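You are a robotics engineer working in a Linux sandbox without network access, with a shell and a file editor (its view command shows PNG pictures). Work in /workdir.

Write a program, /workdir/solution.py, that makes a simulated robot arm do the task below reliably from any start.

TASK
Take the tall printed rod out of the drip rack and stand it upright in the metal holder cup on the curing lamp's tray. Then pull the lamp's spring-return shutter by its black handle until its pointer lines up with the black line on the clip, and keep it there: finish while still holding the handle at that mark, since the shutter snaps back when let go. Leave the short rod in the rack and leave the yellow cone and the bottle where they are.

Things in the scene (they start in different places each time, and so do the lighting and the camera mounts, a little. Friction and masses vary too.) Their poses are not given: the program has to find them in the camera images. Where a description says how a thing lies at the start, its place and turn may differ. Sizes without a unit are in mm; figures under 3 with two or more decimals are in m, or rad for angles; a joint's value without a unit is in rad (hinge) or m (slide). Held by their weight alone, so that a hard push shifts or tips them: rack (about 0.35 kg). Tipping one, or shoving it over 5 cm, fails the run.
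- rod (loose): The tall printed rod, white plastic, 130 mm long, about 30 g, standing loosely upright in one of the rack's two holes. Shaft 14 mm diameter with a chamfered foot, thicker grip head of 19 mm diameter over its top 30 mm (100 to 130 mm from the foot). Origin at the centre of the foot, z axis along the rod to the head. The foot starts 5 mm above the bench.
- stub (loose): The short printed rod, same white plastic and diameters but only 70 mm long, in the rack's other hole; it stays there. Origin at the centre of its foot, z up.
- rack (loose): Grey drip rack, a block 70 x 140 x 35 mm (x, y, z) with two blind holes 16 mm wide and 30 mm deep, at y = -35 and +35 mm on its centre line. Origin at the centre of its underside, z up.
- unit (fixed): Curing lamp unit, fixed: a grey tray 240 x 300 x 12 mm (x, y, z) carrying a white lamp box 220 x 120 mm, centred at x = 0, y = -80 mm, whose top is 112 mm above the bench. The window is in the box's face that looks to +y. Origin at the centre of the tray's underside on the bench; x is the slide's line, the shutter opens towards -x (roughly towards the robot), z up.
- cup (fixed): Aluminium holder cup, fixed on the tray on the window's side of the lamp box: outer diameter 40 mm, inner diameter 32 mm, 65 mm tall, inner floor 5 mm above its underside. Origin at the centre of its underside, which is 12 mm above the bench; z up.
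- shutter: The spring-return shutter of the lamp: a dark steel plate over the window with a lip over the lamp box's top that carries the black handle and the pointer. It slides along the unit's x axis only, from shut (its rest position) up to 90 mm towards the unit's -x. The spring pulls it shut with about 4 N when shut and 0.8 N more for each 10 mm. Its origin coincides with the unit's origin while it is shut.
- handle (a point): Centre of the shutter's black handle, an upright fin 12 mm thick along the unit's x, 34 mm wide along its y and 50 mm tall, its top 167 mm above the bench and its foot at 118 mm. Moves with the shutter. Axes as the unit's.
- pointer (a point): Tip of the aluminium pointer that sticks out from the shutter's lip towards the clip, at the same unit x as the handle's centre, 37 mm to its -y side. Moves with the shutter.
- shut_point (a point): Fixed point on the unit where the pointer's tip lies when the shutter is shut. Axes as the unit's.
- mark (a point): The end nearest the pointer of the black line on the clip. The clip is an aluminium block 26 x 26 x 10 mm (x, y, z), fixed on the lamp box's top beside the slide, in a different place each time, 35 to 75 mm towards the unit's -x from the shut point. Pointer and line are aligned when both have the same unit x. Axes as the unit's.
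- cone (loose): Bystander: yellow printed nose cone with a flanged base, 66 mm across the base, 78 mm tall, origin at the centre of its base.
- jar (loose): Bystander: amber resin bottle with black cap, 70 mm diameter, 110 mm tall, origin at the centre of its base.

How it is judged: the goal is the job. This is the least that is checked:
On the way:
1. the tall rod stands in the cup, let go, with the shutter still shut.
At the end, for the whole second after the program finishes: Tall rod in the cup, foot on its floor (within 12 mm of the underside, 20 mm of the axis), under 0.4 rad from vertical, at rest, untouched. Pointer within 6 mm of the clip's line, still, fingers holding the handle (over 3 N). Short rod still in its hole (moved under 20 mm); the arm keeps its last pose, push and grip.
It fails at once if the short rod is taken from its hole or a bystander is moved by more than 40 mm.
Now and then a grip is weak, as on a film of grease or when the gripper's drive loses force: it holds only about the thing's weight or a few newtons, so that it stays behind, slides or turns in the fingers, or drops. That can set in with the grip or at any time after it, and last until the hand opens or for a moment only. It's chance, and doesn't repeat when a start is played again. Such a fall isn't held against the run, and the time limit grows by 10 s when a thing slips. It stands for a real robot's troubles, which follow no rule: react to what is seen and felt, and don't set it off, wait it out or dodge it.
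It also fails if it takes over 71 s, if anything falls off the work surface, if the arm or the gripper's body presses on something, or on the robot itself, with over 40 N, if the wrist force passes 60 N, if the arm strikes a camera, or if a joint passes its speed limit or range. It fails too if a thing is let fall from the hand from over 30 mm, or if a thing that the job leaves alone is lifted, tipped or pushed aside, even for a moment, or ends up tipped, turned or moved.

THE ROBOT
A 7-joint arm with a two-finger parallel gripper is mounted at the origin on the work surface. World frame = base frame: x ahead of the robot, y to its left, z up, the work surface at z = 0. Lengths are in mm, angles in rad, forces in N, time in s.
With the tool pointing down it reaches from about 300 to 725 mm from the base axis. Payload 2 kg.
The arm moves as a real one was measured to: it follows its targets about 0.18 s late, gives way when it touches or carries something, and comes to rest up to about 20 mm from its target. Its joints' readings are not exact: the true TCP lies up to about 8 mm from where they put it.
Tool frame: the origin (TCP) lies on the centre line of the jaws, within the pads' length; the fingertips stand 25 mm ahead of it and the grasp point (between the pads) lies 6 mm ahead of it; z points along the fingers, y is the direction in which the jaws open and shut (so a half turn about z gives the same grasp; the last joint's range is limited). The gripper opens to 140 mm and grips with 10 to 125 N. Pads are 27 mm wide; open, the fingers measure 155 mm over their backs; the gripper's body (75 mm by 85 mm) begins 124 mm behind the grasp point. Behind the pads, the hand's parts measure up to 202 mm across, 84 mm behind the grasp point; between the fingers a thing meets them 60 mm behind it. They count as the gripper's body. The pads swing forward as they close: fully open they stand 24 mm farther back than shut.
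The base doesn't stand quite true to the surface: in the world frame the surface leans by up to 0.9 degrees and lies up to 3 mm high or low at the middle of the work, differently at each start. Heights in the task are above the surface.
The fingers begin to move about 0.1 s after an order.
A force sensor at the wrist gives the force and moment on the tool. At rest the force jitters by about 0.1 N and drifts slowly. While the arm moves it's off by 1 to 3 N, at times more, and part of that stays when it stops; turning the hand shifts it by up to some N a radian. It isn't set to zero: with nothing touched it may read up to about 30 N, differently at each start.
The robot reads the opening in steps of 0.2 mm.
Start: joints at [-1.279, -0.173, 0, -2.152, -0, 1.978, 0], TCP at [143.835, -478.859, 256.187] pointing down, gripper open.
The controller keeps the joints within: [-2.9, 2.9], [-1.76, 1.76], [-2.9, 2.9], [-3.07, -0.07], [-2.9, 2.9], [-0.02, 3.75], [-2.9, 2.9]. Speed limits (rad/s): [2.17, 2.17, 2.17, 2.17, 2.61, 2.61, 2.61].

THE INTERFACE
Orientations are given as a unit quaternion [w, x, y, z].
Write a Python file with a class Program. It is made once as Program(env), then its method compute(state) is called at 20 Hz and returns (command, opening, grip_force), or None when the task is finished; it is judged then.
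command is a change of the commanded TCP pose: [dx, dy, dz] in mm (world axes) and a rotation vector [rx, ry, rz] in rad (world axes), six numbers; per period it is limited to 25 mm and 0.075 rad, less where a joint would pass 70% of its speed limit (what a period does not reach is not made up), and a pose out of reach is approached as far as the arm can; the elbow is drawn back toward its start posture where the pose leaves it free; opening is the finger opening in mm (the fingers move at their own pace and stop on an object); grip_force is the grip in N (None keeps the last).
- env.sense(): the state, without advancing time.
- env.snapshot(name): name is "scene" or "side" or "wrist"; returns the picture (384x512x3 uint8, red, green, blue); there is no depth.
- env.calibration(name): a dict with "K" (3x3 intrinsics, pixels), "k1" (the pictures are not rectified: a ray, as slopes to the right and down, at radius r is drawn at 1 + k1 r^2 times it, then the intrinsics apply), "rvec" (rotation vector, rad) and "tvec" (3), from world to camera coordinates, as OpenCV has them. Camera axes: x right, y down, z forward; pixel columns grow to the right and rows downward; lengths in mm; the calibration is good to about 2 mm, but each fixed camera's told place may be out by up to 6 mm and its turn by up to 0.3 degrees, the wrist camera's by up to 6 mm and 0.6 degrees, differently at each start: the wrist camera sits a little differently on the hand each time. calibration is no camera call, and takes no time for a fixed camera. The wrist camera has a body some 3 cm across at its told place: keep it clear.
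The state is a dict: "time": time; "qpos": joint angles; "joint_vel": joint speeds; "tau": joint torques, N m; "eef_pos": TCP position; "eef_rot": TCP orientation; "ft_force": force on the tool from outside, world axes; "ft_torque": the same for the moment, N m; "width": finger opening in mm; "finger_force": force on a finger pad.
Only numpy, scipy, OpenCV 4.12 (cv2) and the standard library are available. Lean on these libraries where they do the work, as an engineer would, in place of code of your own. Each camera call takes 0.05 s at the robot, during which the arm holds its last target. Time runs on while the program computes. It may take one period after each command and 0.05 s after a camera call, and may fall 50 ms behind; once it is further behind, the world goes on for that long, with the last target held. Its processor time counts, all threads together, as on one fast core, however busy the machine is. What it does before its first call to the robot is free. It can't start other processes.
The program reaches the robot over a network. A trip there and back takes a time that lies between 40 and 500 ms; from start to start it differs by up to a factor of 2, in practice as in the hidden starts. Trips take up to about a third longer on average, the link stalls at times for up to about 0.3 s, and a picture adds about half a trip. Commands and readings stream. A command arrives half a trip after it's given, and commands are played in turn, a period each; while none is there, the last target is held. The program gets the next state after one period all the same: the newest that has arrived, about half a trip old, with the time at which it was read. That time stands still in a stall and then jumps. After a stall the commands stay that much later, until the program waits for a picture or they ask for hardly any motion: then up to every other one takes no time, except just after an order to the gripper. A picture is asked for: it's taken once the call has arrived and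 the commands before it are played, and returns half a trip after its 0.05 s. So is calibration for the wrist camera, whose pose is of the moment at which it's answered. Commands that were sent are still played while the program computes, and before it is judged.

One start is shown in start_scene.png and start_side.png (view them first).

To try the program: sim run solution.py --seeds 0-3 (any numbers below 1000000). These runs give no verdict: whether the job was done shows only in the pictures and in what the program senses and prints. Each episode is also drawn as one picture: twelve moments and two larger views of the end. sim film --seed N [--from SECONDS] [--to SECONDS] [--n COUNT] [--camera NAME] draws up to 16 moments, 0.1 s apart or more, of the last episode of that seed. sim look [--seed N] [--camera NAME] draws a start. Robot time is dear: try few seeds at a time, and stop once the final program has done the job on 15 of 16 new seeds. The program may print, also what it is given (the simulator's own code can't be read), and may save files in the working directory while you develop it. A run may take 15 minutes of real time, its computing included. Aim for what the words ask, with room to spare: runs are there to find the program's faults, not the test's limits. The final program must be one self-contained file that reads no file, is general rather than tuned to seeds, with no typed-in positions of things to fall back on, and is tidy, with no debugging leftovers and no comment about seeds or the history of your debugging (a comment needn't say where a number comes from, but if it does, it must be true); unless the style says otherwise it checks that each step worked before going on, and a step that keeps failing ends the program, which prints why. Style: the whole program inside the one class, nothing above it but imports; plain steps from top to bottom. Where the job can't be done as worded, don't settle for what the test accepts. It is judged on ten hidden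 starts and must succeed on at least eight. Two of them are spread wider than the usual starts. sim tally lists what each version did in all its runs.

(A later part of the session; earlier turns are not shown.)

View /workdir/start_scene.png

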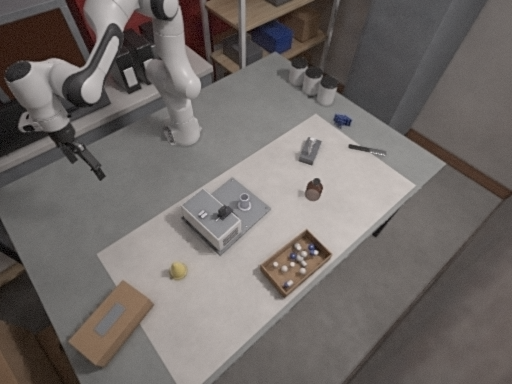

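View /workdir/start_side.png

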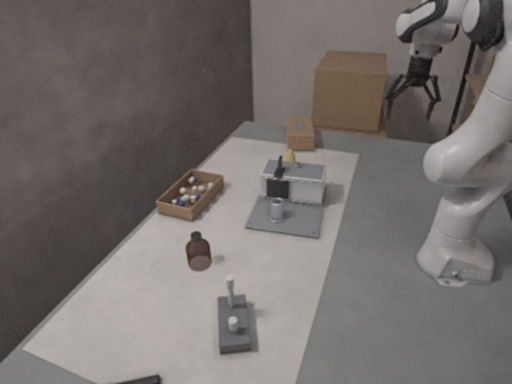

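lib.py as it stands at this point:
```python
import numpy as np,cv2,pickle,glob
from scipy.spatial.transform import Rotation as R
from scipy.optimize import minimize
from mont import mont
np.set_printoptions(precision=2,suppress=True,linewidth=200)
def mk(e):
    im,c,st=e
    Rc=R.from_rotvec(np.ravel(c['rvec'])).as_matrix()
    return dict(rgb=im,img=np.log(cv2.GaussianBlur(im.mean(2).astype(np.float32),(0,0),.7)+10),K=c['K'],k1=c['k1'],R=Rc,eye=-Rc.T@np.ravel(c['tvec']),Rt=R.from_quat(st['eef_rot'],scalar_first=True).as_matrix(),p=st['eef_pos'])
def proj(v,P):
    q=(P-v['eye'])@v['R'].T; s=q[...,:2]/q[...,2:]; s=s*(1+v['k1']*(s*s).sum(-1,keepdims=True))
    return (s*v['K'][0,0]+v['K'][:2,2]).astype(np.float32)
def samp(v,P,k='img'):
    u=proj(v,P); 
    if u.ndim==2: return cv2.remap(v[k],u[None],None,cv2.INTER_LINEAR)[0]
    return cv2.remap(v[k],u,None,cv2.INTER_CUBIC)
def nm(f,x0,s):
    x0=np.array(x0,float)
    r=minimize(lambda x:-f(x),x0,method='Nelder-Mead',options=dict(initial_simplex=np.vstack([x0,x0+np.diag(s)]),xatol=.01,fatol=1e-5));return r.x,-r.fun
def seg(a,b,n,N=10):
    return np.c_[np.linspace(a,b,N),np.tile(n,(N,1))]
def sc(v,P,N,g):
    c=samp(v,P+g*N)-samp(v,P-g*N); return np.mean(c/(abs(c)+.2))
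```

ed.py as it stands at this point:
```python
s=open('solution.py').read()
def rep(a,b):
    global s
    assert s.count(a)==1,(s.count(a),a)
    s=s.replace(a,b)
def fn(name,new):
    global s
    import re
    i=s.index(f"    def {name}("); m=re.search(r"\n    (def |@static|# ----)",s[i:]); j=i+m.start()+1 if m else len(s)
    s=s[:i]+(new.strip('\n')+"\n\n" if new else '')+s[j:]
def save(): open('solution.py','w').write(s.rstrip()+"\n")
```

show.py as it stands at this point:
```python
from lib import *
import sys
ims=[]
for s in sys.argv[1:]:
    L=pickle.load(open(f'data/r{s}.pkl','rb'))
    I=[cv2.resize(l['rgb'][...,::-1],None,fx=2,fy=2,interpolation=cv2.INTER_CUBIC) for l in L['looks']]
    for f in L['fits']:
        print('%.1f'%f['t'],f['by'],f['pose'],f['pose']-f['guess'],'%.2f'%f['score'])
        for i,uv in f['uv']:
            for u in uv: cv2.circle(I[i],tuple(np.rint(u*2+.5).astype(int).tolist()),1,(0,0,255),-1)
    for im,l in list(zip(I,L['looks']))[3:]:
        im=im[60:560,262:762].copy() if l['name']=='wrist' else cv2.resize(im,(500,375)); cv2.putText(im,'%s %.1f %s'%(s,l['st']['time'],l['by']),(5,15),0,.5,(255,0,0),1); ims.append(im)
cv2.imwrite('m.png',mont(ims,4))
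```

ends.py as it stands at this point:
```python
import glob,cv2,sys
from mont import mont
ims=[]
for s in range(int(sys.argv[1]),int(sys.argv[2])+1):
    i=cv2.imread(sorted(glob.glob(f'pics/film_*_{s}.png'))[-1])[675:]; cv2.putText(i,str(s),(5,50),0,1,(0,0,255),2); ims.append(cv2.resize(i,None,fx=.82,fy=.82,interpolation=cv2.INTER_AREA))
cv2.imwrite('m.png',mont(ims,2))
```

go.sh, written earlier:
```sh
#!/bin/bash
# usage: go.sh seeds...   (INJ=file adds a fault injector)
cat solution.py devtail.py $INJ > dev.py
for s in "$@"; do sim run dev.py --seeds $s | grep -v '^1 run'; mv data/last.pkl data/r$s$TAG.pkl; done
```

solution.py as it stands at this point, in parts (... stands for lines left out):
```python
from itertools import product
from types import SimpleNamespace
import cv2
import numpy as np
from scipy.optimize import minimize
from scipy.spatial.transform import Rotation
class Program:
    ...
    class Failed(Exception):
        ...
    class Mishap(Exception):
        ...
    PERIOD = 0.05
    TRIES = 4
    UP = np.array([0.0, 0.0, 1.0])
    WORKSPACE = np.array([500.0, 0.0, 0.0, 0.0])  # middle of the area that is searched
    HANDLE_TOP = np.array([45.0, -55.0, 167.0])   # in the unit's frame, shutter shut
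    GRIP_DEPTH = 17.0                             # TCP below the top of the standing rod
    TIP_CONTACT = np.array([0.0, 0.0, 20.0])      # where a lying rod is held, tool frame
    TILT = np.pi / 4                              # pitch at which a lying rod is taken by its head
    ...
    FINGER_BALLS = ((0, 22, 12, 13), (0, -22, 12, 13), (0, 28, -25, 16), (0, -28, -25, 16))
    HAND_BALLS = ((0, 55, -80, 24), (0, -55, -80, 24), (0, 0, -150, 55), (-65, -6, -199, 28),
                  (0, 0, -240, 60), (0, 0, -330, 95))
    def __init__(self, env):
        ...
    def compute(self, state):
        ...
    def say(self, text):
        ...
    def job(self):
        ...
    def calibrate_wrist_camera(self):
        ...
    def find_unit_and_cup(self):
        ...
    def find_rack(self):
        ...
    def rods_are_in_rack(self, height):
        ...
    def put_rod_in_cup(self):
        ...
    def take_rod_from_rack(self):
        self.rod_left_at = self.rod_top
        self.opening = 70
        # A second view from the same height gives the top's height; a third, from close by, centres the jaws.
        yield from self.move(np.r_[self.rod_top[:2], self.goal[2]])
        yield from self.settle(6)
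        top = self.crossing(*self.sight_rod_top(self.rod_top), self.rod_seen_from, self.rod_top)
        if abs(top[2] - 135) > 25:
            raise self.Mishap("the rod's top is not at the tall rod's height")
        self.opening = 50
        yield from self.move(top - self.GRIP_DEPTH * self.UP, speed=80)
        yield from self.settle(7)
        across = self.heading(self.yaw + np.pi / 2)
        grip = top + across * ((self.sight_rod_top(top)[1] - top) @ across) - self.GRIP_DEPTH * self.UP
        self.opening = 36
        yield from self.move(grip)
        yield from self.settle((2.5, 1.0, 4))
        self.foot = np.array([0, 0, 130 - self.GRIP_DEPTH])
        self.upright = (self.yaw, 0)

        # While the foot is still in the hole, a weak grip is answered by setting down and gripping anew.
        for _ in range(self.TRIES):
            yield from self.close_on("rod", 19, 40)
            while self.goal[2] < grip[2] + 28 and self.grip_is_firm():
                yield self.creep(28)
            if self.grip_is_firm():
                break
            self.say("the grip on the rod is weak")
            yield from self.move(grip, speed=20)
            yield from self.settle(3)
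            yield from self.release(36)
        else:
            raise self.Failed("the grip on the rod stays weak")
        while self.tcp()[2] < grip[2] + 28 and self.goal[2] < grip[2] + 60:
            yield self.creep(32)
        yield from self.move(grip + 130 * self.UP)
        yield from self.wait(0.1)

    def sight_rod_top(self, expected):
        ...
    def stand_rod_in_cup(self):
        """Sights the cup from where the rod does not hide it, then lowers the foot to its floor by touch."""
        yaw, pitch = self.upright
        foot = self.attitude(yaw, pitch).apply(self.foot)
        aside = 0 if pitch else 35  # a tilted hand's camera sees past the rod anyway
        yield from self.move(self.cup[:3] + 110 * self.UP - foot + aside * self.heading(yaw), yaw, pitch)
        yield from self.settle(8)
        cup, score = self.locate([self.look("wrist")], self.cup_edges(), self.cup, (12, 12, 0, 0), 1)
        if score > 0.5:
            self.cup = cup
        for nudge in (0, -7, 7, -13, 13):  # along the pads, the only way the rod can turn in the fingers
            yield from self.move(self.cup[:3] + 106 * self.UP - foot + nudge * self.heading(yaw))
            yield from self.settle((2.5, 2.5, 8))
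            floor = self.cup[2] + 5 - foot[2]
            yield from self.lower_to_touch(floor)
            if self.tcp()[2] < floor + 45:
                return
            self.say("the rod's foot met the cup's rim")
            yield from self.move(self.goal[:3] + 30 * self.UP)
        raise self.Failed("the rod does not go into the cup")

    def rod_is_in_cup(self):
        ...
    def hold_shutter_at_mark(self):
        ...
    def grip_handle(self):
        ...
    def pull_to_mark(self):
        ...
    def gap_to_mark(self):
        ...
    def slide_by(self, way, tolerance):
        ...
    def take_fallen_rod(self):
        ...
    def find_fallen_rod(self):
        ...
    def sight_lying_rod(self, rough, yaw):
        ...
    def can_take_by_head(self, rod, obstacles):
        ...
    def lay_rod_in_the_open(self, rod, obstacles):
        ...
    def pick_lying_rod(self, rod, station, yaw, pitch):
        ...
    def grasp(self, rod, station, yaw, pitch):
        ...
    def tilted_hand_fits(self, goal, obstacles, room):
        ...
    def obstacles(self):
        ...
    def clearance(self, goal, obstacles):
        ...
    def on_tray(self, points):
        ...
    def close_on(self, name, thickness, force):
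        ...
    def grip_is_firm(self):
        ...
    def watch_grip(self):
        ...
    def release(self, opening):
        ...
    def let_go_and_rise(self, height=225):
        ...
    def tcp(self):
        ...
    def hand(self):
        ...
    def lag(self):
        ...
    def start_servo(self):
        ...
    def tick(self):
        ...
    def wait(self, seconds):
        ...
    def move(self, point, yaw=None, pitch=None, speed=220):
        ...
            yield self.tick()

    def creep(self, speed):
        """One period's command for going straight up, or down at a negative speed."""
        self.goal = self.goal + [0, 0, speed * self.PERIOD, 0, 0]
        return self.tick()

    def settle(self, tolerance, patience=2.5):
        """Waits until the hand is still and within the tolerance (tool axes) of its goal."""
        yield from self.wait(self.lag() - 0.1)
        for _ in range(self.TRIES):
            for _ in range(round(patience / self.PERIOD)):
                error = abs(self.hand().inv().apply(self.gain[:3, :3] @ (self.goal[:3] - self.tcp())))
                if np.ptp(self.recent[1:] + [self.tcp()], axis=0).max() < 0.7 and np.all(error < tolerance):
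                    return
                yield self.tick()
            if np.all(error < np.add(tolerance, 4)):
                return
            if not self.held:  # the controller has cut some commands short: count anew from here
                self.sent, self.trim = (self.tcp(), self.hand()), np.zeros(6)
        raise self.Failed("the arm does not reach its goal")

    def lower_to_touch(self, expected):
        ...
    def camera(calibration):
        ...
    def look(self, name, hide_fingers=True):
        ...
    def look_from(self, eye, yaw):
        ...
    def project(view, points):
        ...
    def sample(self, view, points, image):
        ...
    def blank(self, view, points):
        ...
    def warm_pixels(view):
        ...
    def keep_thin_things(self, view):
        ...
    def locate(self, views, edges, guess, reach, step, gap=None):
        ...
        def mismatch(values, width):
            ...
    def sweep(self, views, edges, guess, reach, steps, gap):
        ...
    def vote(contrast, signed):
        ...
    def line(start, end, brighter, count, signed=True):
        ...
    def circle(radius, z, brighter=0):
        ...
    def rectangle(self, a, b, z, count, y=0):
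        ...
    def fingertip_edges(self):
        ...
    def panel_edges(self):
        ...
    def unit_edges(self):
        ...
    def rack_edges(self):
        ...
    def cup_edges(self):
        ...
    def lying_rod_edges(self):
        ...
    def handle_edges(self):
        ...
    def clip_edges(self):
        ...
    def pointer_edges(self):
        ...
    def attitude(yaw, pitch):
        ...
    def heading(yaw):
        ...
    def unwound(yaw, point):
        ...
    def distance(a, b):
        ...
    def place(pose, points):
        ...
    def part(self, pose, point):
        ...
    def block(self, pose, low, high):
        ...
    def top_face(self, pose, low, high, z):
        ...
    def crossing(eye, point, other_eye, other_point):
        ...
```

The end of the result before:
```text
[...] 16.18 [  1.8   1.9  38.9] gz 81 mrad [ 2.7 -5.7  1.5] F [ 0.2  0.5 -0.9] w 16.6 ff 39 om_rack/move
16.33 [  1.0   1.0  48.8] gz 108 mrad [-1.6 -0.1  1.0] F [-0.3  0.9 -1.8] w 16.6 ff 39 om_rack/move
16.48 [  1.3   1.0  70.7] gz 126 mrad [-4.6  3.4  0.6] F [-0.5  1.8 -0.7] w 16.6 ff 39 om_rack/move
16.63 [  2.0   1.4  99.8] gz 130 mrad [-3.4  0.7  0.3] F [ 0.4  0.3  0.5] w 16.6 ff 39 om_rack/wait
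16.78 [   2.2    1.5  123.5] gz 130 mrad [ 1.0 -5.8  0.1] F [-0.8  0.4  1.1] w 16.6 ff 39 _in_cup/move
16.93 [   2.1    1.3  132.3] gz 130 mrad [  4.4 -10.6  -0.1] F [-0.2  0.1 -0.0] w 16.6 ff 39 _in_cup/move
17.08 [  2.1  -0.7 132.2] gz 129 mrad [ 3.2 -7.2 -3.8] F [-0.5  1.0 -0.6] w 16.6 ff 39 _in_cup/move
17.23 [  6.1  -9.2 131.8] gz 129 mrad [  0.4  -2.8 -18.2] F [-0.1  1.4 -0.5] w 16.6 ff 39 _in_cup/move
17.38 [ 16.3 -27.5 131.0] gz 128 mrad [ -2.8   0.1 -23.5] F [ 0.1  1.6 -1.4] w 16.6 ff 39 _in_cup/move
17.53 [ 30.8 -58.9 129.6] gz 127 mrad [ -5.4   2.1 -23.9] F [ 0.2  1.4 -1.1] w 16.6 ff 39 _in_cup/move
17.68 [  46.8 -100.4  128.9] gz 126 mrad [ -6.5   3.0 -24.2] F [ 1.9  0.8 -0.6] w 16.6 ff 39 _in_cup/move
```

```bash
cd /workdir && cat > v4.py <<'E'
from lib import *
import sys
np.set_printoptions(precision=1,suppress=True,floatmode='fixed',sign=' ')
for sd in sys.argv[1:]:
    L=pickle.load(open(f'data/r{sd}.pkl','rb')); G=L['log']
    i=[k for k,g in enumerate(G) if 'close_on' in g[5]][0]
    while 'close_on' in G[i][5]: i+=1
    i-=1
    p0=np.array(G[i][0]['eef_pos']); b=np.arctan2(p0[1],p0[0]); M=R.from_euler('z',-b); r0=R.from_quat(G[i][0]['eef_rot'],scalar_first=True)
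    print(sd,'r',np.hypot(*p0[:2]).round(),'trim0',M.apply(G[i][3][:3]),M.apply(G[i][3][3:])*1000)
    for g in G[i+6:i+42:4]:
        s=g[0]; r=R.from_quat(s['eef_rot'],scalar_first=True); er=M.apply((r*r0.inv()).as_rotvec())*1000
        foot=M.apply(np.array(s['eef_pos'])+r.apply([0,0,113])-p0-r0.apply([0,0,113]))
        t=g[3]-G[i][3]
        print('  gz %3.0f'%(g[1]-G[i][1])[2],'foot',foot,'pitch %5.1f'%er[1],'trim',M.apply(t[:3]),'%5.1f'%(M.apply(t[3:])[1]*1000),'dq',1000*(np.array(s['qpos'])-G[i][0]['qpos'])[[1,3,5]])
E
python3 v4.py 6 8 10 19 101 106 16 12w
```

```text
6 r 555.0 trim0 [ 8.3  0.7  0.7] [ -8.4 -12.6  10.6]
  gz   8 foot [ 0.1 -0.0  0.1] pitch  -0.2 trim [-0.3 -0.1 -0.0]   1.0 dq [ 0.0  0.2 -0.0]
  gz  14 foot [ 1.5 -0.0  1.0] pitch  -2.3 trim [-0.8 -0.2  0.7]   2.3 dq [-0.0  2.4 -0.0]
  gz  20 foot [ 5.1 -0.2  3.6] pitch  -8.2 trim [-2.3 -0.2  2.8]   5.4 dq [ 0.0  8.2 -0.0]
  gz  25 foot [ 7.4 -0.4  8.0] pitch  -8.8 trim [-4.8 -0.2  4.9]   9.3 dq [ -0.8  19.5 -11.5]
  gz  31 foot [ 7.2 -0.5 15.4] pitch  -6.6 trim [-6.9 -0.1  5.6]  11.6 dq [ -9.2  30.1 -32.7]
  gz  38 foot [ 6.6 -0.3 24.1] pitch  -7.6 trim [-8.8 -0.1  5.8]  14.6 dq [-23.4  35.5 -51.3]
  gz  45 foot [  4.9   0.0  31.1] pitch  -6.5 trim [-10.2  -0.2   5.8]  17.3 dq [-36.1  38.9 -68.5]
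  gz  72 foot [ 2.7 -0.2 37.7] pitch  -3.6 trim [-10.3  -0.2   5.8]  17.5 dq [-47.0  43.7 -87.0]
  gz 108 foot [ 1.5 -0.4 41.9] pitch  -1.6 trim [-10.5  -0.2   5.9]  18.1 dq [-53.1  48.0 -99.5]
8 r 659.0 trim0 [ 7.1  3.7 -0.0] [  2.9 -12.8  10.3]
  gz   8 foot [ 0.1  0.1  0.1] pitch  -0.1 trim [ 0.2  0.0 -0.0]   0.9 dq [-0.0  0.2  0.0]
  gz  14 foot [ 1.6  0.2  1.2] pitch  -2.7 trim [-0.0  0.0  0.8]   2.2 dq [-0.0  2.8 -0.0]
  gz  20 foot [ 4.3 -0.1  3.4] pitch  -7.4 trim [-1.1  0.1  2.8]   5.1 dq [-0.0  7.5  0.0]
  gz  25 foot [ 7.5 -0.3  7.9] pitch -11.3 trim [-3.2  0.2  4.9]   9.7 dq [-0.0 18.8 -7.3]
  gz  31 foot [ 7.6 -0.4 14.4] pitch  -8.2 trim [-5.2  0.4  5.9]  12.6 dq [ -3.0  32.5 -27.1]
  gz  38 foot [ 7.3 -0.3 22.7] pitch  -7.9 trim [-7.0  0.5  6.3]  15.6 dq [-12.1  40.8 -44.8]
  gz  45 foot [  6.7   0.4  30.7] pitch  -8.4 trim [-8.6  0.4  6.4]  18.8 dq [-22.4  46.3 -60.1]
  gz  72 foot [  5.0   0.9  37.5] pitch  -5.9 trim [-9.4  0.2  6.5]  20.5 dq [-31.1  51.9 -76.9]
  gz 108 foot [  2.3   0.4  49.2] pitch   1.1 trim [-9.6  0.2  6.5]  20.8 dq [ -40.7   69.8 -111.3]
10 r 599.0 trim0 [ 8.2  3.7  0.7] [  5.0 -10.3   9.8]
  gz   8 foot [ 0.1 -0.0  0.1] pitch  -0.1 trim [-0.3 -0.0  0.0]   1.1 dq [-0.0  0.1 -0.0]
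  gz  14 foot [ 1.7 -0.2  1.2] pitch  -2.7 trim [-0.8 -0.0  0.3]   2.5 dq [-0.0  2.7  0.0]
  gz  20 foot [ 5.2 -0.3  3.8] pitch  -8.5 trim [-2.3  0.0  1.9]   5.8 dq [-0.0  8.5  0.0]
  gz  25 foot [ 7.9 -0.4  7.8] pitch -10.6 trim [-4.6  0.1  3.7]  10.1 dq [-0.1 19.2 -8.6]
  gz  31 foot [ 7.7 -0.5 13.7] pitch  -7.5 trim [-6.8  0.2  4.6]  12.5 dq [ -4.6  30.1 -27.2]
  gz  38 foot [ 7.2 -0.3 22.0] pitch  -7.3 trim [-8.7  0.3  4.8]  15.1 dq [-16.0  36.8 -45.4]
  gz  43 foot [ 5.4 -0.1 29.5] pitch  -6.1 trim [-10.0   0.2   4.8]  17.6 dq [-28.7  39.9 -62.5]
  gz  67 foot [ 3.1 -0.0 36.1] pitch  -3.2 trim [-10.6   0.2   4.8]  18.7 dq [-39.3  43.8 -79.8]
  gz 105 foot [ 1.0 -0.3 44.8] pitch   1.6 trim [-10.8   0.2   4.8]  18.9 dq [ -49.3   54.7 -105.6]
19 r 609.0 trim0 [ 4.8  3.9 -0.8] [  5.2 -11.3   9.4]
  gz   8 foot [ 0.1  0.1  0.0] pitch  -0.1 trim [ 0.1  0.2 -0.4]   1.3 dq [-0.0  0.1 -0.0]
  gz  14 foot [ 0.4  0.5  0.3] pitch  -0.6 trim [ 0.1  0.3  0.3]   2.3 dq [-0.0  0.6 -0.0]
  gz  20 foot [ 2.1  0.3  1.5] pitch  -3.4 trim [-0.5  0.3  2.7]   4.2 dq [-0.0  3.5 -0.0]
  gz  25 foot [ 6.2  0.3  5.6] pitch  -9.4 trim [-2.4  0.4  5.3]   8.3 dq [-0.5 12.7 -3.8]
  gz  31 foot [  6.4   0.3  13.3] pitch  -7.7 trim [-4.2  0.5  6.3]  11.6 dq [ -7.6  24.1 -24.0]
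  gz  38 foot [  5.8   0.4  22.4] pitch  -7.4 trim [-5.5  0.6  6.5]  14.6 dq [-19.9  31.7 -44.0]
  gz  45 foot [  5.0   1.0  30.0] pitch  -6.9 trim [-6.7  0.4  6.7]  17.7 dq [-30.3  37.8 -61.1]
  gz  72 foot [  3.6   1.4  36.5] pitch  -4.1 trim [-7.3  0.2  6.8]  19.2 dq [-38.2  45.0 -78.8]
  gz 108 foot [  1.4   0.8  49.3] pitch   3.2 trim [-7.5  0.2  6.8]  19.3 dq [ -49.2   65.9 -118.1]
101 r 473.0 trim0 [ 5.0  0.2 -1.1] [-18.2 -12.3 -12.8]
  gz   8 foot [-0.0  0.0  0.0] pitch  -0.0 trim [-0.1  0.2 -0.4]   1.6 dq [-0.0 -0.0 -0.0]
  gz  14 foot [ 0.1  0.3  0.1] pitch  -0.2 trim [-0.2  0.3  0.5]   2.6 dq [ 0.0  0.2 -0.0]
  gz  20 foot [ 2.0  0.4  1.3] pitch  -3.1 trim [-0.8  0.3  3.0]   4.5 dq [-0.0  3.0 -0.0]
  gz  25 foot [ 4.0  0.5  4.7] pitch  -5.0 trim [-2.4  0.4  5.8]   7.4 dq [-2.4 10.0 -7.5]
  gz  31 foot [  3.9   0.4  12.9] pitch  -2.9 trim [-3.5  0.4  6.6]   9.1 dq [-14.8  20.7 -32.6]
  gz  38 foot [  3.7   0.3  22.0] pitch  -3.9 trim [-4.5  0.5  6.9]  11.3 dq [-31.7  28.1 -56.0]
  gz  45 foot [  3.7   0.5  29.6] pitch  -5.3 trim [-5.5  0.4  7.2]  13.9 dq [-45.5  34.4 -74.7]
  gz  72 foot [  3.2   0.9  36.4] pitch  -4.1 trim [-6.1  0.3  7.3]  15.5 dq [-56.2  42.4 -94.5]
  gz 108 foot [  0.8   0.7  48.0] pitch   4.1 trim [-6.3  0.3  7.3]  15.7 dq [ -70.9   61.5 -136.6]
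106 r 618.0 trim0 [ 4.3  3.8 -1.2] [  4.2 -12.7   9.8]
  gz   8 foot [ 0.0  0.0 -0.0] pitch   0.0 trim [-0.1  0.1 -0.5]   1.4 dq [-0.0  0.0  0.0]
  gz  14 foot [ 0.1  0.1  0.0] pitch  -0.1 trim [-0.2  0.2  0.4]   2.4 dq [-0.0  0.1  0.0]
  gz  20 foot [ 0.6  0.4  0.4] pitch  -1.0 trim [-0.5  0.2  3.2]   3.6 dq [ 0.0  1.0  0.0]
  gz  25 foot [ 3.2  0.1  2.4] pitch  -5.4 trim [-1.7  0.2  6.7]   6.2 dq [-0.3  5.2  0.0]
  gz  31 foot [ 5.0 -0.0  8.5] pitch  -7.8 trim [-3.6  0.4  9.0]  10.0 dq [ -5.5  13.8 -11.4]
  gz  38 foot [ 4.7 -0.2 18.7] pitch  -7.2 trim [-4.7  0.5  9.5]  13.0 dq [-17.8  24.0 -34.4]
  gz  43 foot [  4.5   0.1  28.7] pitch  -8.1 trim [-5.9  0.6  9.8]  16.4 dq [-30.7  32.3 -54.7]
  gz  67 foot [  4.3   0.9  36.5] pitch  -7.9 trim [-6.8  0.4  9.9]  19.3 dq [-39.5  40.9 -72.3]
  gz 105 foot [  2.6   0.9  43.0] pitch  -3.4 trim [-7.1  0.3 10.0]  20.0 dq [-46.0  50.3 -92.7]
Traceback (most recent call last):
  File "/workdir/v4.py", line 6, in <module>
    i=[k for k,g in enumerate(G) if 'close_on' in g[5]][0]
      ~~~~~~~~~~~~~~~~~~~~~~~~~~~~~~~~~~~~~~~~~~~~~~~~~^^^
IndexError: list index out of range
```

```bash
cd /workdir && cat > e2.py <<'E'
from ed import *
rep('''            yield from self.close_on("rod", 19, 40)
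''','''            yield from self.close_on("rod", 19, 40)
            self.take_up_slack(1)
''')
rep('''            yield from self.move(grip, speed=20)
''','''            self.take_up_slack(-1)
            yield from self.move(grip, speed=20)
''')
rep('''    def settle(self''','''    def take_up_slack(self, direction):
        """Shifts the trim across the joints' friction, so that the hand sets off straight up (+1) or down (-1)."""
        outward = self.heading(np.arctan2(self.goal[1], self.goal[0]))
        slack = direction * np.r_[5 * self.UP - 8 * outward, 0.016 * np.cross(self.UP, outward)]
        self.trim = self.trim + slack
        self.trail = [(goal, trim + slack) for goal, trim in self.trail]

    def settle(self''')
rep('''self.cup, (12, 12, 0, 0), 1)
        if score > 0.5:''','''self.cup, (12, 12, 0, 0), 1)
        if score > 0.45:''')
save()
E
python3 e2.py; TAG=n ./go.sh 10 101; python3 v4.py 10n 101n; python3 show.py 10n 101n | grep -v 'find_\|rods_are'; sim tally | tail -1
```

View /workdir/m.png

```text
seed 10: ran (41.45 s, 0.49 s of it while the program computed)
  peaks (forces smoothed over 0.04 s; joint_speed as a share of its limit): {'wrist_N': 8.77, 'joint_speed': 0.29}
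  printed:
    29.6 s: the rod stands in the cup
    40.1 s: holding the handle with the pointer 0.3 mm from the line
seed 10 drawn, picture: /workdir/pics/film_60_10.png
seed 101: ran (38.35 s, 0.5 s of it while the program computed)
  peaks (forces smoothed over 0.04 s; joint_speed as a share of its limit): {'wrist_N': 9.92, 'joint_speed': 0.34}
  printed:
    26.9 s: the rod stands in the cup
    37.0 s: holding the handle with the pointer 0.2 mm from the line
seed 101 drawn, picture: /workdir/pics/film_61_101.png
10n r 599.0 trim0 [ 8.2  3.7  0.7] [  5.0 -10.3   9.8]
  gz   8 foot [ 0.1 -0.0  0.0] pitch  -0.1 trim [-8.3 -0.0  5.0]  17.1 dq [ 0.0  0.1  0.0]
  gz  14 foot [ 0.6 -0.1  1.5] pitch   0.2 trim [-8.7 -0.0  5.2]  17.9 dq [ 0.0  4.2 -4.4]
  gz  20 foot [ 0.6 -0.3  5.1] pitch   2.8 trim [-9.2  0.0  6.0]  17.6 dq [ -2.1  12.2 -17.0]
  gz  25 foot [ 0.7 -0.3 11.4] pitch   3.1 trim [-9.7  0.1  6.4]  17.3 dq [ -9.6  18.9 -31.6]
  gz  31 foot [ 0.7 -0.3 18.3] pitch   1.8 trim [-10.1   0.1   6.5]  17.6 dq [-19.6  23.6 -45.0]
  gz  38 foot [ 0.7 -0.4 24.8] pitch   0.6 trim [-10.5   0.2   6.6]  18.1 dq [-28.8  28.4 -57.7]
  gz  45 foot [ 1.4 -0.2 31.3] pitch  -1.1 trim [-11.0   0.2   6.6]  19.1 dq [-36.4  35.2 -70.5]
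  gz  72 foot [ 1.3 -0.1 37.7] pitch  -0.9 trim [-11.4   0.2   6.6]  19.8 dq [-43.6  42.5 -85.2]
  gz 108 foot [-0.3 -0.3 48.5] pitch   4.1 trim [-11.5   0.2   6.6]  19.8 dq [ -53.8   58.9 -116.8]
101n r 473.0 trim0 [ 4.6  0.2 -1.2] [-18.3 -12.8 -12.8]
  gz   8 foot [ 0.0  0.1  0.0] pitch  -0.0 trim [-8.2  0.2  4.6]  17.3 dq [-0.0 -0.0 -0.0]
  gz  14 foot [ 0.1  0.5  0.3] pitch  -0.5 trim [-8.3  0.2  5.5]  18.3 dq [-0.7 -0.0 -0.3]
  gz  20 foot [-0.4  0.2  3.6] pitch  -0.5 trim [-8.2  0.3  7.1]  19.4 dq [-8.1  1.2 -8.8]
  gz  25 foot [-0.4  0.2 11.1] pitch  -0.2 trim [-8.2  0.4  7.5]  20.4 dq [-21.1   8.8 -29.8]
  gz  31 foot [-0.5  0.2 18.6] pitch   0.1 trim [-8.2  0.5  7.7]  21.2 dq [-33.6  17.0 -50.7]
  gz  38 foot [-0.5  0.1 24.5] pitch   0.8 trim [-8.2  0.6  7.9]  21.9 dq [-42.7  24.3 -67.8]
  gz  48 foot [-1.4  0.6 30.5] pitch   4.0 trim [-8.0  0.6  8.1]  21.6 dq [-51.2  32.9 -88.1]
  gz  80 foot [-1.7  1.1 37.2] pitch   5.1 trim [-7.9  0.5  8.2]  21.2 dq [ -60.8   41.8 -107.7]
  gz 115 foot [-2.8  0.8 53.5] pitch  11.9 trim [-7.8  0.4  8.2]  20.6 dq [ -79.5   69.3 -160.8]
0.3 calibrate_wrist_camera [ 2.26  4.08  3.82 -0.01] [ 2.26  4.08  3.82 -0.01] 0.77
10.3 sight_rod_top [553.08 229.61 145.52   0.  ] [-1.48 -2.83  0.    0.  ] 0.58
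12.1 sight_rod_top [552.62 235.04 138.31   0.  ] [-1.02  3.81  0.    0.  ] 0.69
19.9 stand_rod_in_cup [611.08 -55.96  14.9   -0.19] [1.02 1.31 0.   0.  ] 0.67
29.6 rod_is_in_cup [616.63 -57.38 147.9   -0.19] [ 5.55 -1.41  0.    0.  ] 0.41
31.9 grip_handle [ 586.84 -150.05    0.43   -0.18] [-2.81  5.14 -2.47  0.01] 0.40
31.9 grip_handle [ 621.92 -212.19  167.43   -0.18] [0.68 0.04 0.   0.  ] 0.54
36.2 gap_to_mark [ 559.76 -252.17  122.43   -0.18] [1.28 1.3  0.   0.  ] 0.79
36.2 gap_to_mark [ 616.25 -246.22  121.43   -0.18] [-0.49  0.09  0.    0.  ] 0.57
40.1 gap_to_mark [ 560.43 -251.84  122.43   -0.18] [1.96 1.63 0.   0.  ] 0.78
40.1 gap_to_mark [ 563.05 -236.06  121.43   -0.18] [-0.46  0.08  0.    0.  ] 0.61
0.2 calibrate_wrist_camera [ 1.63 -0.55 -0.85 -0.01] [ 1.63 -0.55 -0.85 -0.01] 0.79
11.0 sight_rod_top [380.85 278.86 146.97   0.  ] [-0.57 -2.59  0.    0.  ] 0.65
12.9 sight_rod_top [379.06 285.36 131.06   0.  ] [-1.95  2.69  0.    0.  ] 0.51
19.3 stand_rod_in_cup [ 542.37 -135.49   11.7     0.04] [2.54 1.49 0.   0.  ] 0.64
26.9 rod_is_in_cup [ 545.35 -135.64  144.7     0.04] [ 2.98 -0.15  0.    0.  ] 0.50
29.3 grip_handle [ 494.93 -214.15   -0.96    0.04] [-0.87  4.11 -0.66  0.  ] 0.34
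29.3 grip_handle [ 542.68 -266.78  166.04    0.04] [0.54 0.48 0.   0.  ] 0.67
33.0 gap_to_mark [ 482.39 -320.8   121.04    0.04] [-7.47  0.19  0.    0.  ] 0.79
33.0 gap_to_mark [ 545.57 -302.2   120.04    0.04] [0.81 0.03 0.   0.  ] 0.43
37.0 gap_to_mark [ 482.72 -320.14  121.04    0.04] [-7.14  0.85  0.    0.  ] 0.78
37.0 gap_to_mark [ 481.87 -304.16  120.04    0.04] [0.79 0.03 0.   0.  ] 0.45
The program as it stands hasn't run.
```

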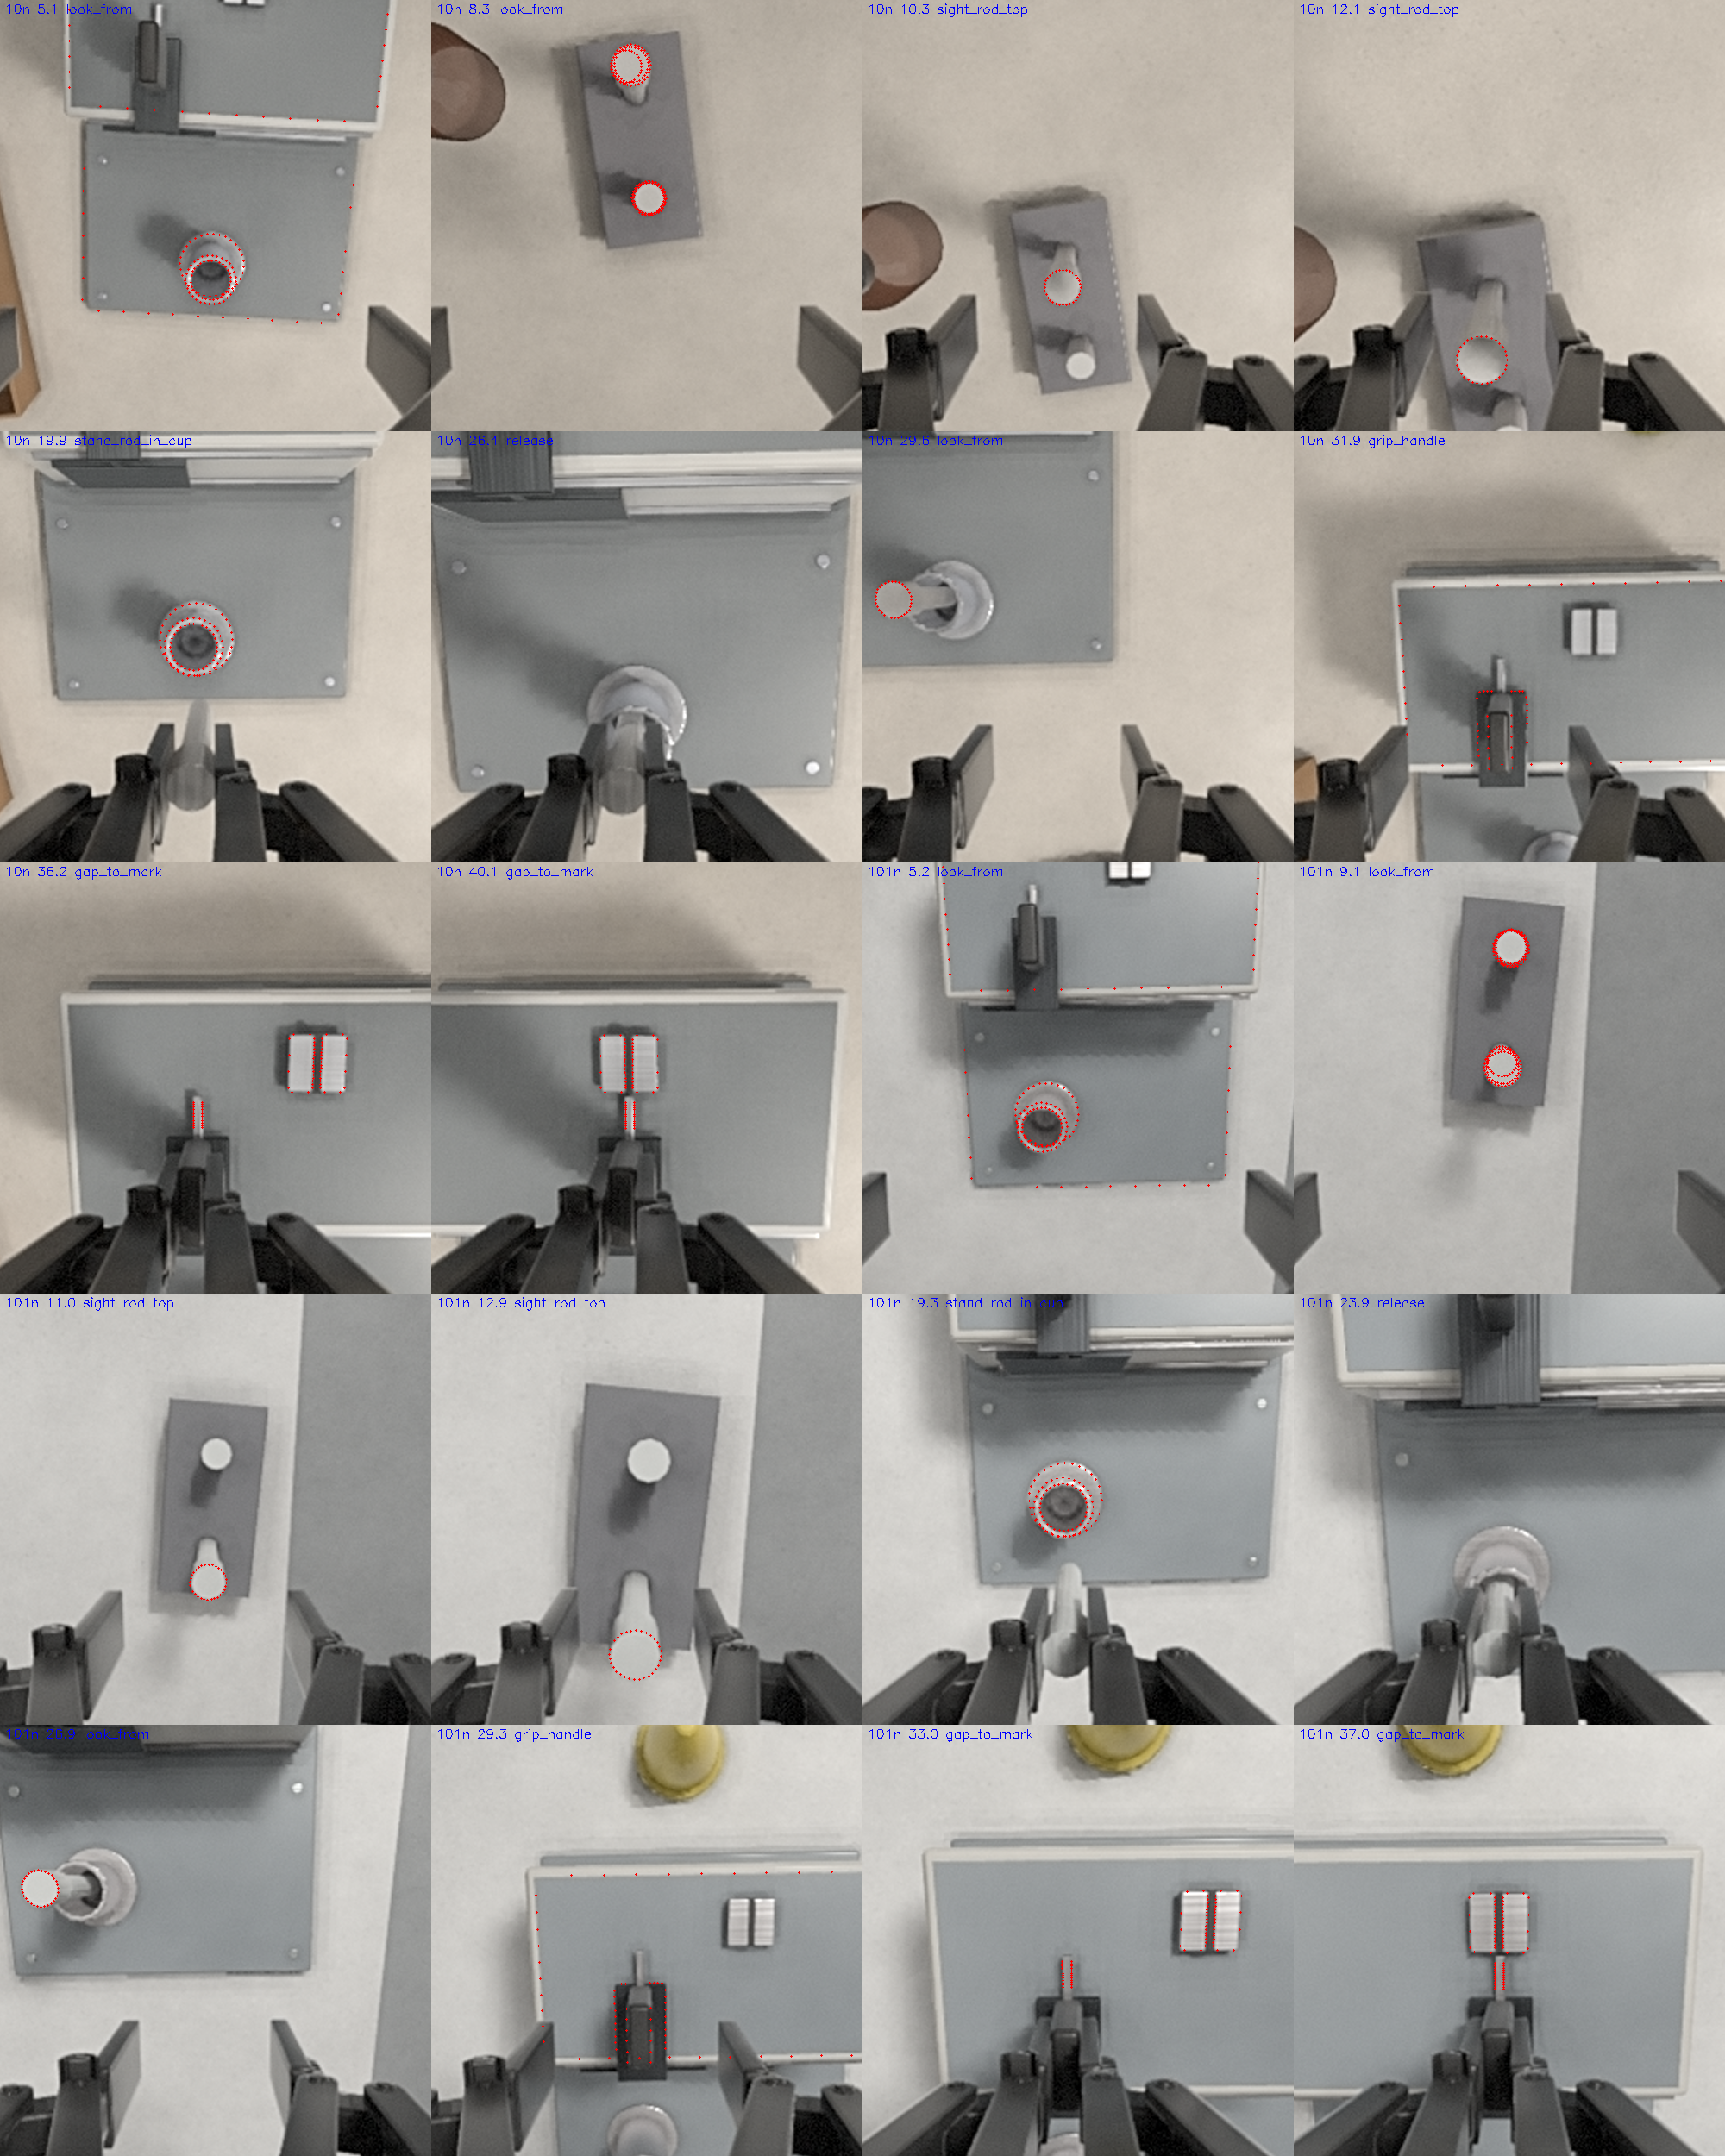

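```bash
cd /workdir && sim tally | tail -2; cat > v5.py <<'E'
from lib import *
import sys
np.set_printoptions(precision=1,suppress=True,floatmode='fixed',sign=' ')
for sd in sys.argv[1:]:
    L=pickle.load(open(f'data/r{sd}.pkl','rb')); G=L['log']
    I=[k for k,g in enumerate(G) if 'cup/lower_to_touch' in g[5]]
    p0=G[I[0]][1]; M=R.from_euler('z',-np.arctan2(p0[1],p0[0])); f0=np.array(G[I[0]][0]['ft_force'])
    print(sd)
    for g in G[I[0]-30:I[-1]+24:4]:
        s=g[0]; r=R.from_quat(s['eef_rot'],scalar_first=True)
        print('  %.2f'%s['time'],'foot',M.apply(np.array(s['eef_pos'])+r.apply([0,0,113])-[*p0[:2],0]),'F',M.apply(s['ft_force']-f0),s['width'],g[5][-20:])
E
python3 v5.py 10n 101n
```

```text
version 20, dev.py: 2 runs, on seeds 10,101; peak wrist force 10 N, highest fall 0 mm, largest shift of a thing to be left alone 0 mm
The program as it stands hasn't run.
10n
  20.87 foot [  1.7  -0.5 123.7] F [ 0.1 -0.1 -0.4] 17.596 nd_rod_in_cup/settle
  21.07 foot [   2.8    3.0  122.8] F [-0.0  0.1 -0.2] 17.596 nd_rod_in_cup/settle
  21.27 foot [   2.8    3.3  121.2] F [-0.0 -0.1 -0.4] 17.596 nd_rod_in_cup/settle
  21.48 foot [   2.7    2.4  119.8] F [ 0.4  0.1 -0.4] 17.596 nd_rod_in_cup/settle
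  21.67 foot [   2.6    2.0  119.1] F [ 0.0  0.1 -0.4] 17.596 nd_rod_in_cup/settle
  21.87 foot [   2.7    2.3  118.9] F [ 0.0 -0.0 -0.2] 17.596 nd_rod_in_cup/settle
  22.07 foot [   2.8    2.7  118.7] F [ 0.2 -0.1 -0.4] 17.596 nd_rod_in_cup/settle
  22.27 foot [   2.6    2.9  118.7] F [ 0.4  0.0 -0.2] 17.596 nd_rod_in_cup/settle
  22.47 foot [   1.9    3.1  119.4] F [ 0.3 -0.1 -0.4] 17.596 n_cup/lower_to_touch
  22.67 foot [   1.5    3.3  119.5] F [ 0.3 -0.0 -0.0] 17.596 n_cup/lower_to_touch
  22.88 foot [   0.8    2.9  112.2] F [-0.1 -0.3 -0.1] 17.596 n_cup/lower_to_touch
  23.07 foot [ -1.2   2.1 103.3] F [ 0.7  0.3  0.3] 17.596 n_cup/lower_to_touch
  23.27 foot [-2.8  1.6 95.9] F [ 0.3 -0.3 -0.2] 17.596 n_cup/lower_to_touch
  23.48 foot [-3.9  1.1 88.2] F [-0.3 -0.2  0.0] 17.596 n_cup/lower_to_touch
  23.67 foot [-3.8  0.7 80.0] F [ 0.3  0.0 -0.1] 17.596 n_cup/lower_to_touch
  23.87 foot [-2.8  0.4 70.7] F [ 0.1 -0.1 -0.4] 17.596 n_cup/lower_to_touch
  24.07 foot [-1.8  0.2 61.4] F [ 0.2 -0.6 -0.2] 17.596 n_cup/lower_to_touch
  24.27 foot [-1.1  0.0 52.4] F [ 0.6 -0.4  0.4] 17.596 n_cup/lower_to_touch
  24.48 foot [-0.7 -0.1 43.1] F [ 0.3 -0.1 -0.2] 17.596 n_cup/lower_to_touch
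  24.68 foot [-0.7 -0.2 34.7] F [ 0.4 -0.1 -0.1] 17.596 n_cup/lower_to_touch
  24.88 foot [-0.6 -0.2 30.2] F [ 0.6 -0.0 -0.4] 17.596 n_cup/lower_to_touch
  25.07 foot [-0.2 -0.1 27.4] F [-0.1  0.1 -0.7] 17.596 n_cup/lower_to_touch
  25.27 foot [-0.2 -0.1 24.0] F [ 0.3 -0.1 -0.4] 17.596 n_cup/lower_to_touch
  25.48 foot [-0.2 -0.1 20.3] F [ 0.1 -0.3  0.2] 17.596 n_cup/lower_to_touch
  25.68 foot [ 0.3 -0.1 17.4] F [-0.2  0.1  1.5] 17.596 n_cup/lower_to_touch
  25.87 foot [  0.7   0.0  16.7] F [ 0.1  0.2  1.7] 17.596 n_cup/lower_to_touch
  26.07 foot [ 1.1 -0.0 14.9] F [-0.7  0.2  5.1] 16.766 /lower_to_touch/wait
  26.48 foot [  1.2   0.0  15.1] F [ 0.1 -0.2  0.8] 16.766 rise/release/release
  26.68 foot [  1.2   0.0  15.1] F [ 0.2 -0.1 -0.2] 22.576 rise/release/release
  26.88 foot [  1.2   0.0  15.0] F [ 0.1  0.0 -0.1] 55.942 let_go_and_rise/move
  27.08 foot [  1.2   0.0  15.0] F [ 0.1 -0.1 -0.2] 55.942 let_go_and_rise/move
  27.29 foot [  4.5   0.1  19.2] F [ 0.9  0.6 -0.7] 55.942 let_go_and_rise/move
  27.49 foot [  7.0   0.6  48.4] F [ 0.5  0.2  0.1] 55.942 let_go_and_rise/move
101n
  18.82 foot [-17.1  28.1 121.9] F [-0.2 -0.4  0.4] 16.6 nd_rod_in_cup/settle
  19.02 foot [-15.5  31.9 122.5] F [ 0.2  0.0  0.1] 16.6 nd_rod_in_cup/settle
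  19.42 foot [-14.6  30.4 122.7] F [-0.1 -0.3  0.2] 16.6 tand_rod_in_cup/move
  19.62 foot [-14.2  29.6 122.4] F [-0.5  0.9  0.0] 16.6 tand_rod_in_cup/move
  19.82 foot [ -9.9  17.1 121.3] F [ 0.0  0.3 -0.6] 16.6 d_in_cup/settle/wait
  20.02 foot [ -4.1  -0.6 118.6] F [ 0.6 -1.1  0.0] 16.6 nd_rod_in_cup/settle
  20.22 foot [ -1.9  -1.2 117.2] F [-0.4  0.2 -0.2] 16.6 nd_rod_in_cup/settle
  20.42 foot [ -0.5   2.2 117.4] F [-0.3  0.1  0.2] 16.6 nd_rod_in_cup/settle
  20.62 foot [   0.1    2.0  117.6] F [-0.3  0.2  0.3] 16.6 n_cup/lower_to_touch
  20.82 foot [   1.1    0.7  117.1] F [-0.3 -0.4  0.2] 16.6 n_cup/lower_to_touch
  21.02 foot [  4.2  -0.2 111.9] F [ 0.2 -0.9  0.3] 16.6 n_cup/lower_to_touch
  21.22 foot [  5.4  -0.3 102.2] F [ 0.5  0.2 -0.2] 16.6 n_cup/lower_to_touch
  21.42 foot [ 4.2 -0.2 92.3] F [ 0.5 -0.3 -0.7] 16.6 n_cup/lower_to_touch
  21.62 foot [ 2.7 -0.1 83.7] F [-0.1 -0.4  0.3] 16.6 n_cup/lower_to_touch
  21.82 foot [ 1.5 -0.0 75.0] F [-0.1  0.1  0.5] 16.6 n_cup/lower_to_touch
  22.02 foot [  0.8   0.1  66.1] F [ 0.2 -0.1  1.1] 16.6 n_cup/lower_to_touch
  22.22 foot [  0.5   0.2  57.0] F [ 0.1  0.3  0.3] 16.6 n_cup/lower_to_touch
  22.42 foot [  0.3   0.2  48.0] F [ 0.1 -0.5  0.5] 16.6 n_cup/lower_to_touch
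  22.62 foot [  0.2   0.1  39.0] F [ 0.7 -0.5 -0.0] 16.6 n_cup/lower_to_touch
  22.82 foot [-0.2  0.0 30.7] F [ 0.5 -0.0  0.1] 16.6 n_cup/lower_to_touch
  23.02 foot [-0.2  0.1 26.5] F [ 0.3 -0.5  0.1] 16.6 n_cup/lower_to_touch
  23.22 foot [  0.1   0.2  23.7] F [-0.2 -0.4 -0.0] 16.6 n_cup/lower_to_touch
  23.42 foot [  0.0   0.2  20.2] F [ 0.0 -0.4  0.1] 16.6 n_cup/lower_to_touch
  23.62 foot [  0.5   0.3  18.8] F [-0.7 -0.3  3.4] 16.6 /lower_to_touch/wait
  24.00 foot [  0.5   0.4  18.8] F [-0.5 -0.5  2.1] 16.6 rise/release/release
  24.20 foot [  0.5   0.6  18.8] F [-0.3 -0.2  0.3] 41.001999999999995 rise/release/release
  24.40 foot [  0.5   1.1  18.8] F [ 0.0 -0.2  0.9] 55.942 let_go_and_rise/move
  24.60 foot [  1.1   1.3  19.5] F [-0.3 -0.6 -0.2] 55.942 let_go_and_rise/move
  24.80 foot [  7.3   1.9  36.9] F [ 0.2  0.3 -1.7] 55.942 let_go_and_rise/move
  25.00 foot [  9.0   2.9  76.4] F [-0.1 -1.1  1.2] 55.942 let_go_and_rise/wait
```

```bash
cd /workdir && python3 - <<'E'
from ed import *
rep('self.cup[:3] + 110 * self.UP - foot','self.cup[:3] + 124 * self.UP - foot')
rep('self.cup[:3] + 106 * self.UP - foot','self.cup[:3] + 120 * self.UP - foot')
rep('settle((2.5, 2.5, 8))','settle((3, 3, 8))')
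save()
E
python3 - <<'E'
import pickle
G=pickle.load(open('/workdir/data/r10n.pkl','rb'))['log']; last=None
for g in G:
    s=g[0]; k=(round(s['width'],1),round(s['finger_force']))
    if 15<s['time']<26.6 and k!=last: print(round(s['time'],2),k,g[5][-25:])
    last=k
E
sim run solution.py --seeds 200-203; python3 ends.py 200 203; sim tally | tail -1
```

View /workdir/m.png

```text
15.05 (17.1, 28) ke_rod_from_rack/close_on
15.09 (16.6, 39) ke_rod_from_rack/close_on
15.14 (16.6, 40) ke_rod_from_rack/close_on
17.89 (17.4, 20) cup/stand_rod_in_cup/move
17.94 (17.6, 17) cup/stand_rod_in_cup/move
26.02 (16.8, 41) n_cup/lower_to_touch/wait
seed 200: ran (39.06 s, 0.48 s of it while the program computed)
  peaks (forces smoothed over 0.04 s; joint_speed as a share of its limit): {'wrist_N': 8.85, 'joint_speed': 0.36}
  printed:
    28.2 s: the rod stands in the cup
    37.7 s: holding the handle with the pointer 0.4 mm from the line
seed 201: ran (36.99 s, 0.47 s of it while the program computed)
  peaks (forces smoothed over 0.04 s; joint_speed as a share of its limit): {'wrist_N': 8.54, 'joint_speed': 0.28}
  printed:
    26.1 s: the rod stands in the cup
    35.7 s: holding the handle with the pointer 0.5 mm from the line
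seed 202: ran (38.77 s, 0.47 s of it while the program computed)
  peaks (forces smoothed over 0.04 s; joint_speed as a share of its limit): {'wrist_N': 9.63, 'joint_speed': 0.35}
  printed:
    27.3 s: the rod stands in the cup
    37.4 s: holding the handle with the pointer 0.0 mm from the line
seed 203: ran (38.18 s, 0.49 s of it while the program computed)
  peaks (forces smoothed over 0.04 s; joint_speed as a share of its limit): {'wrist_N': 9.9, 'joint_speed': 0.3}
  printed:
    27.0 s: the rod stands in the cup
    36.8 s: holding the handle with the pointer 0.7 mm from the line
seed 200 drawn, picture: /workdir/pics/film_65_200.png
seed 201 drawn, picture: /workdir/pics/film_65_201.png
seed 202 drawn, picture: /workdir/pics/film_65_202.png
seed 203 drawn, picture: /workdir/pics/film_65_203.png
4 run
version 21, solution.py as it stands: 4 runs, on seeds 200-203; peak wrist force 10 N, highest fall 0 mm, largest shift of a thing to be left alone 0 mm
```

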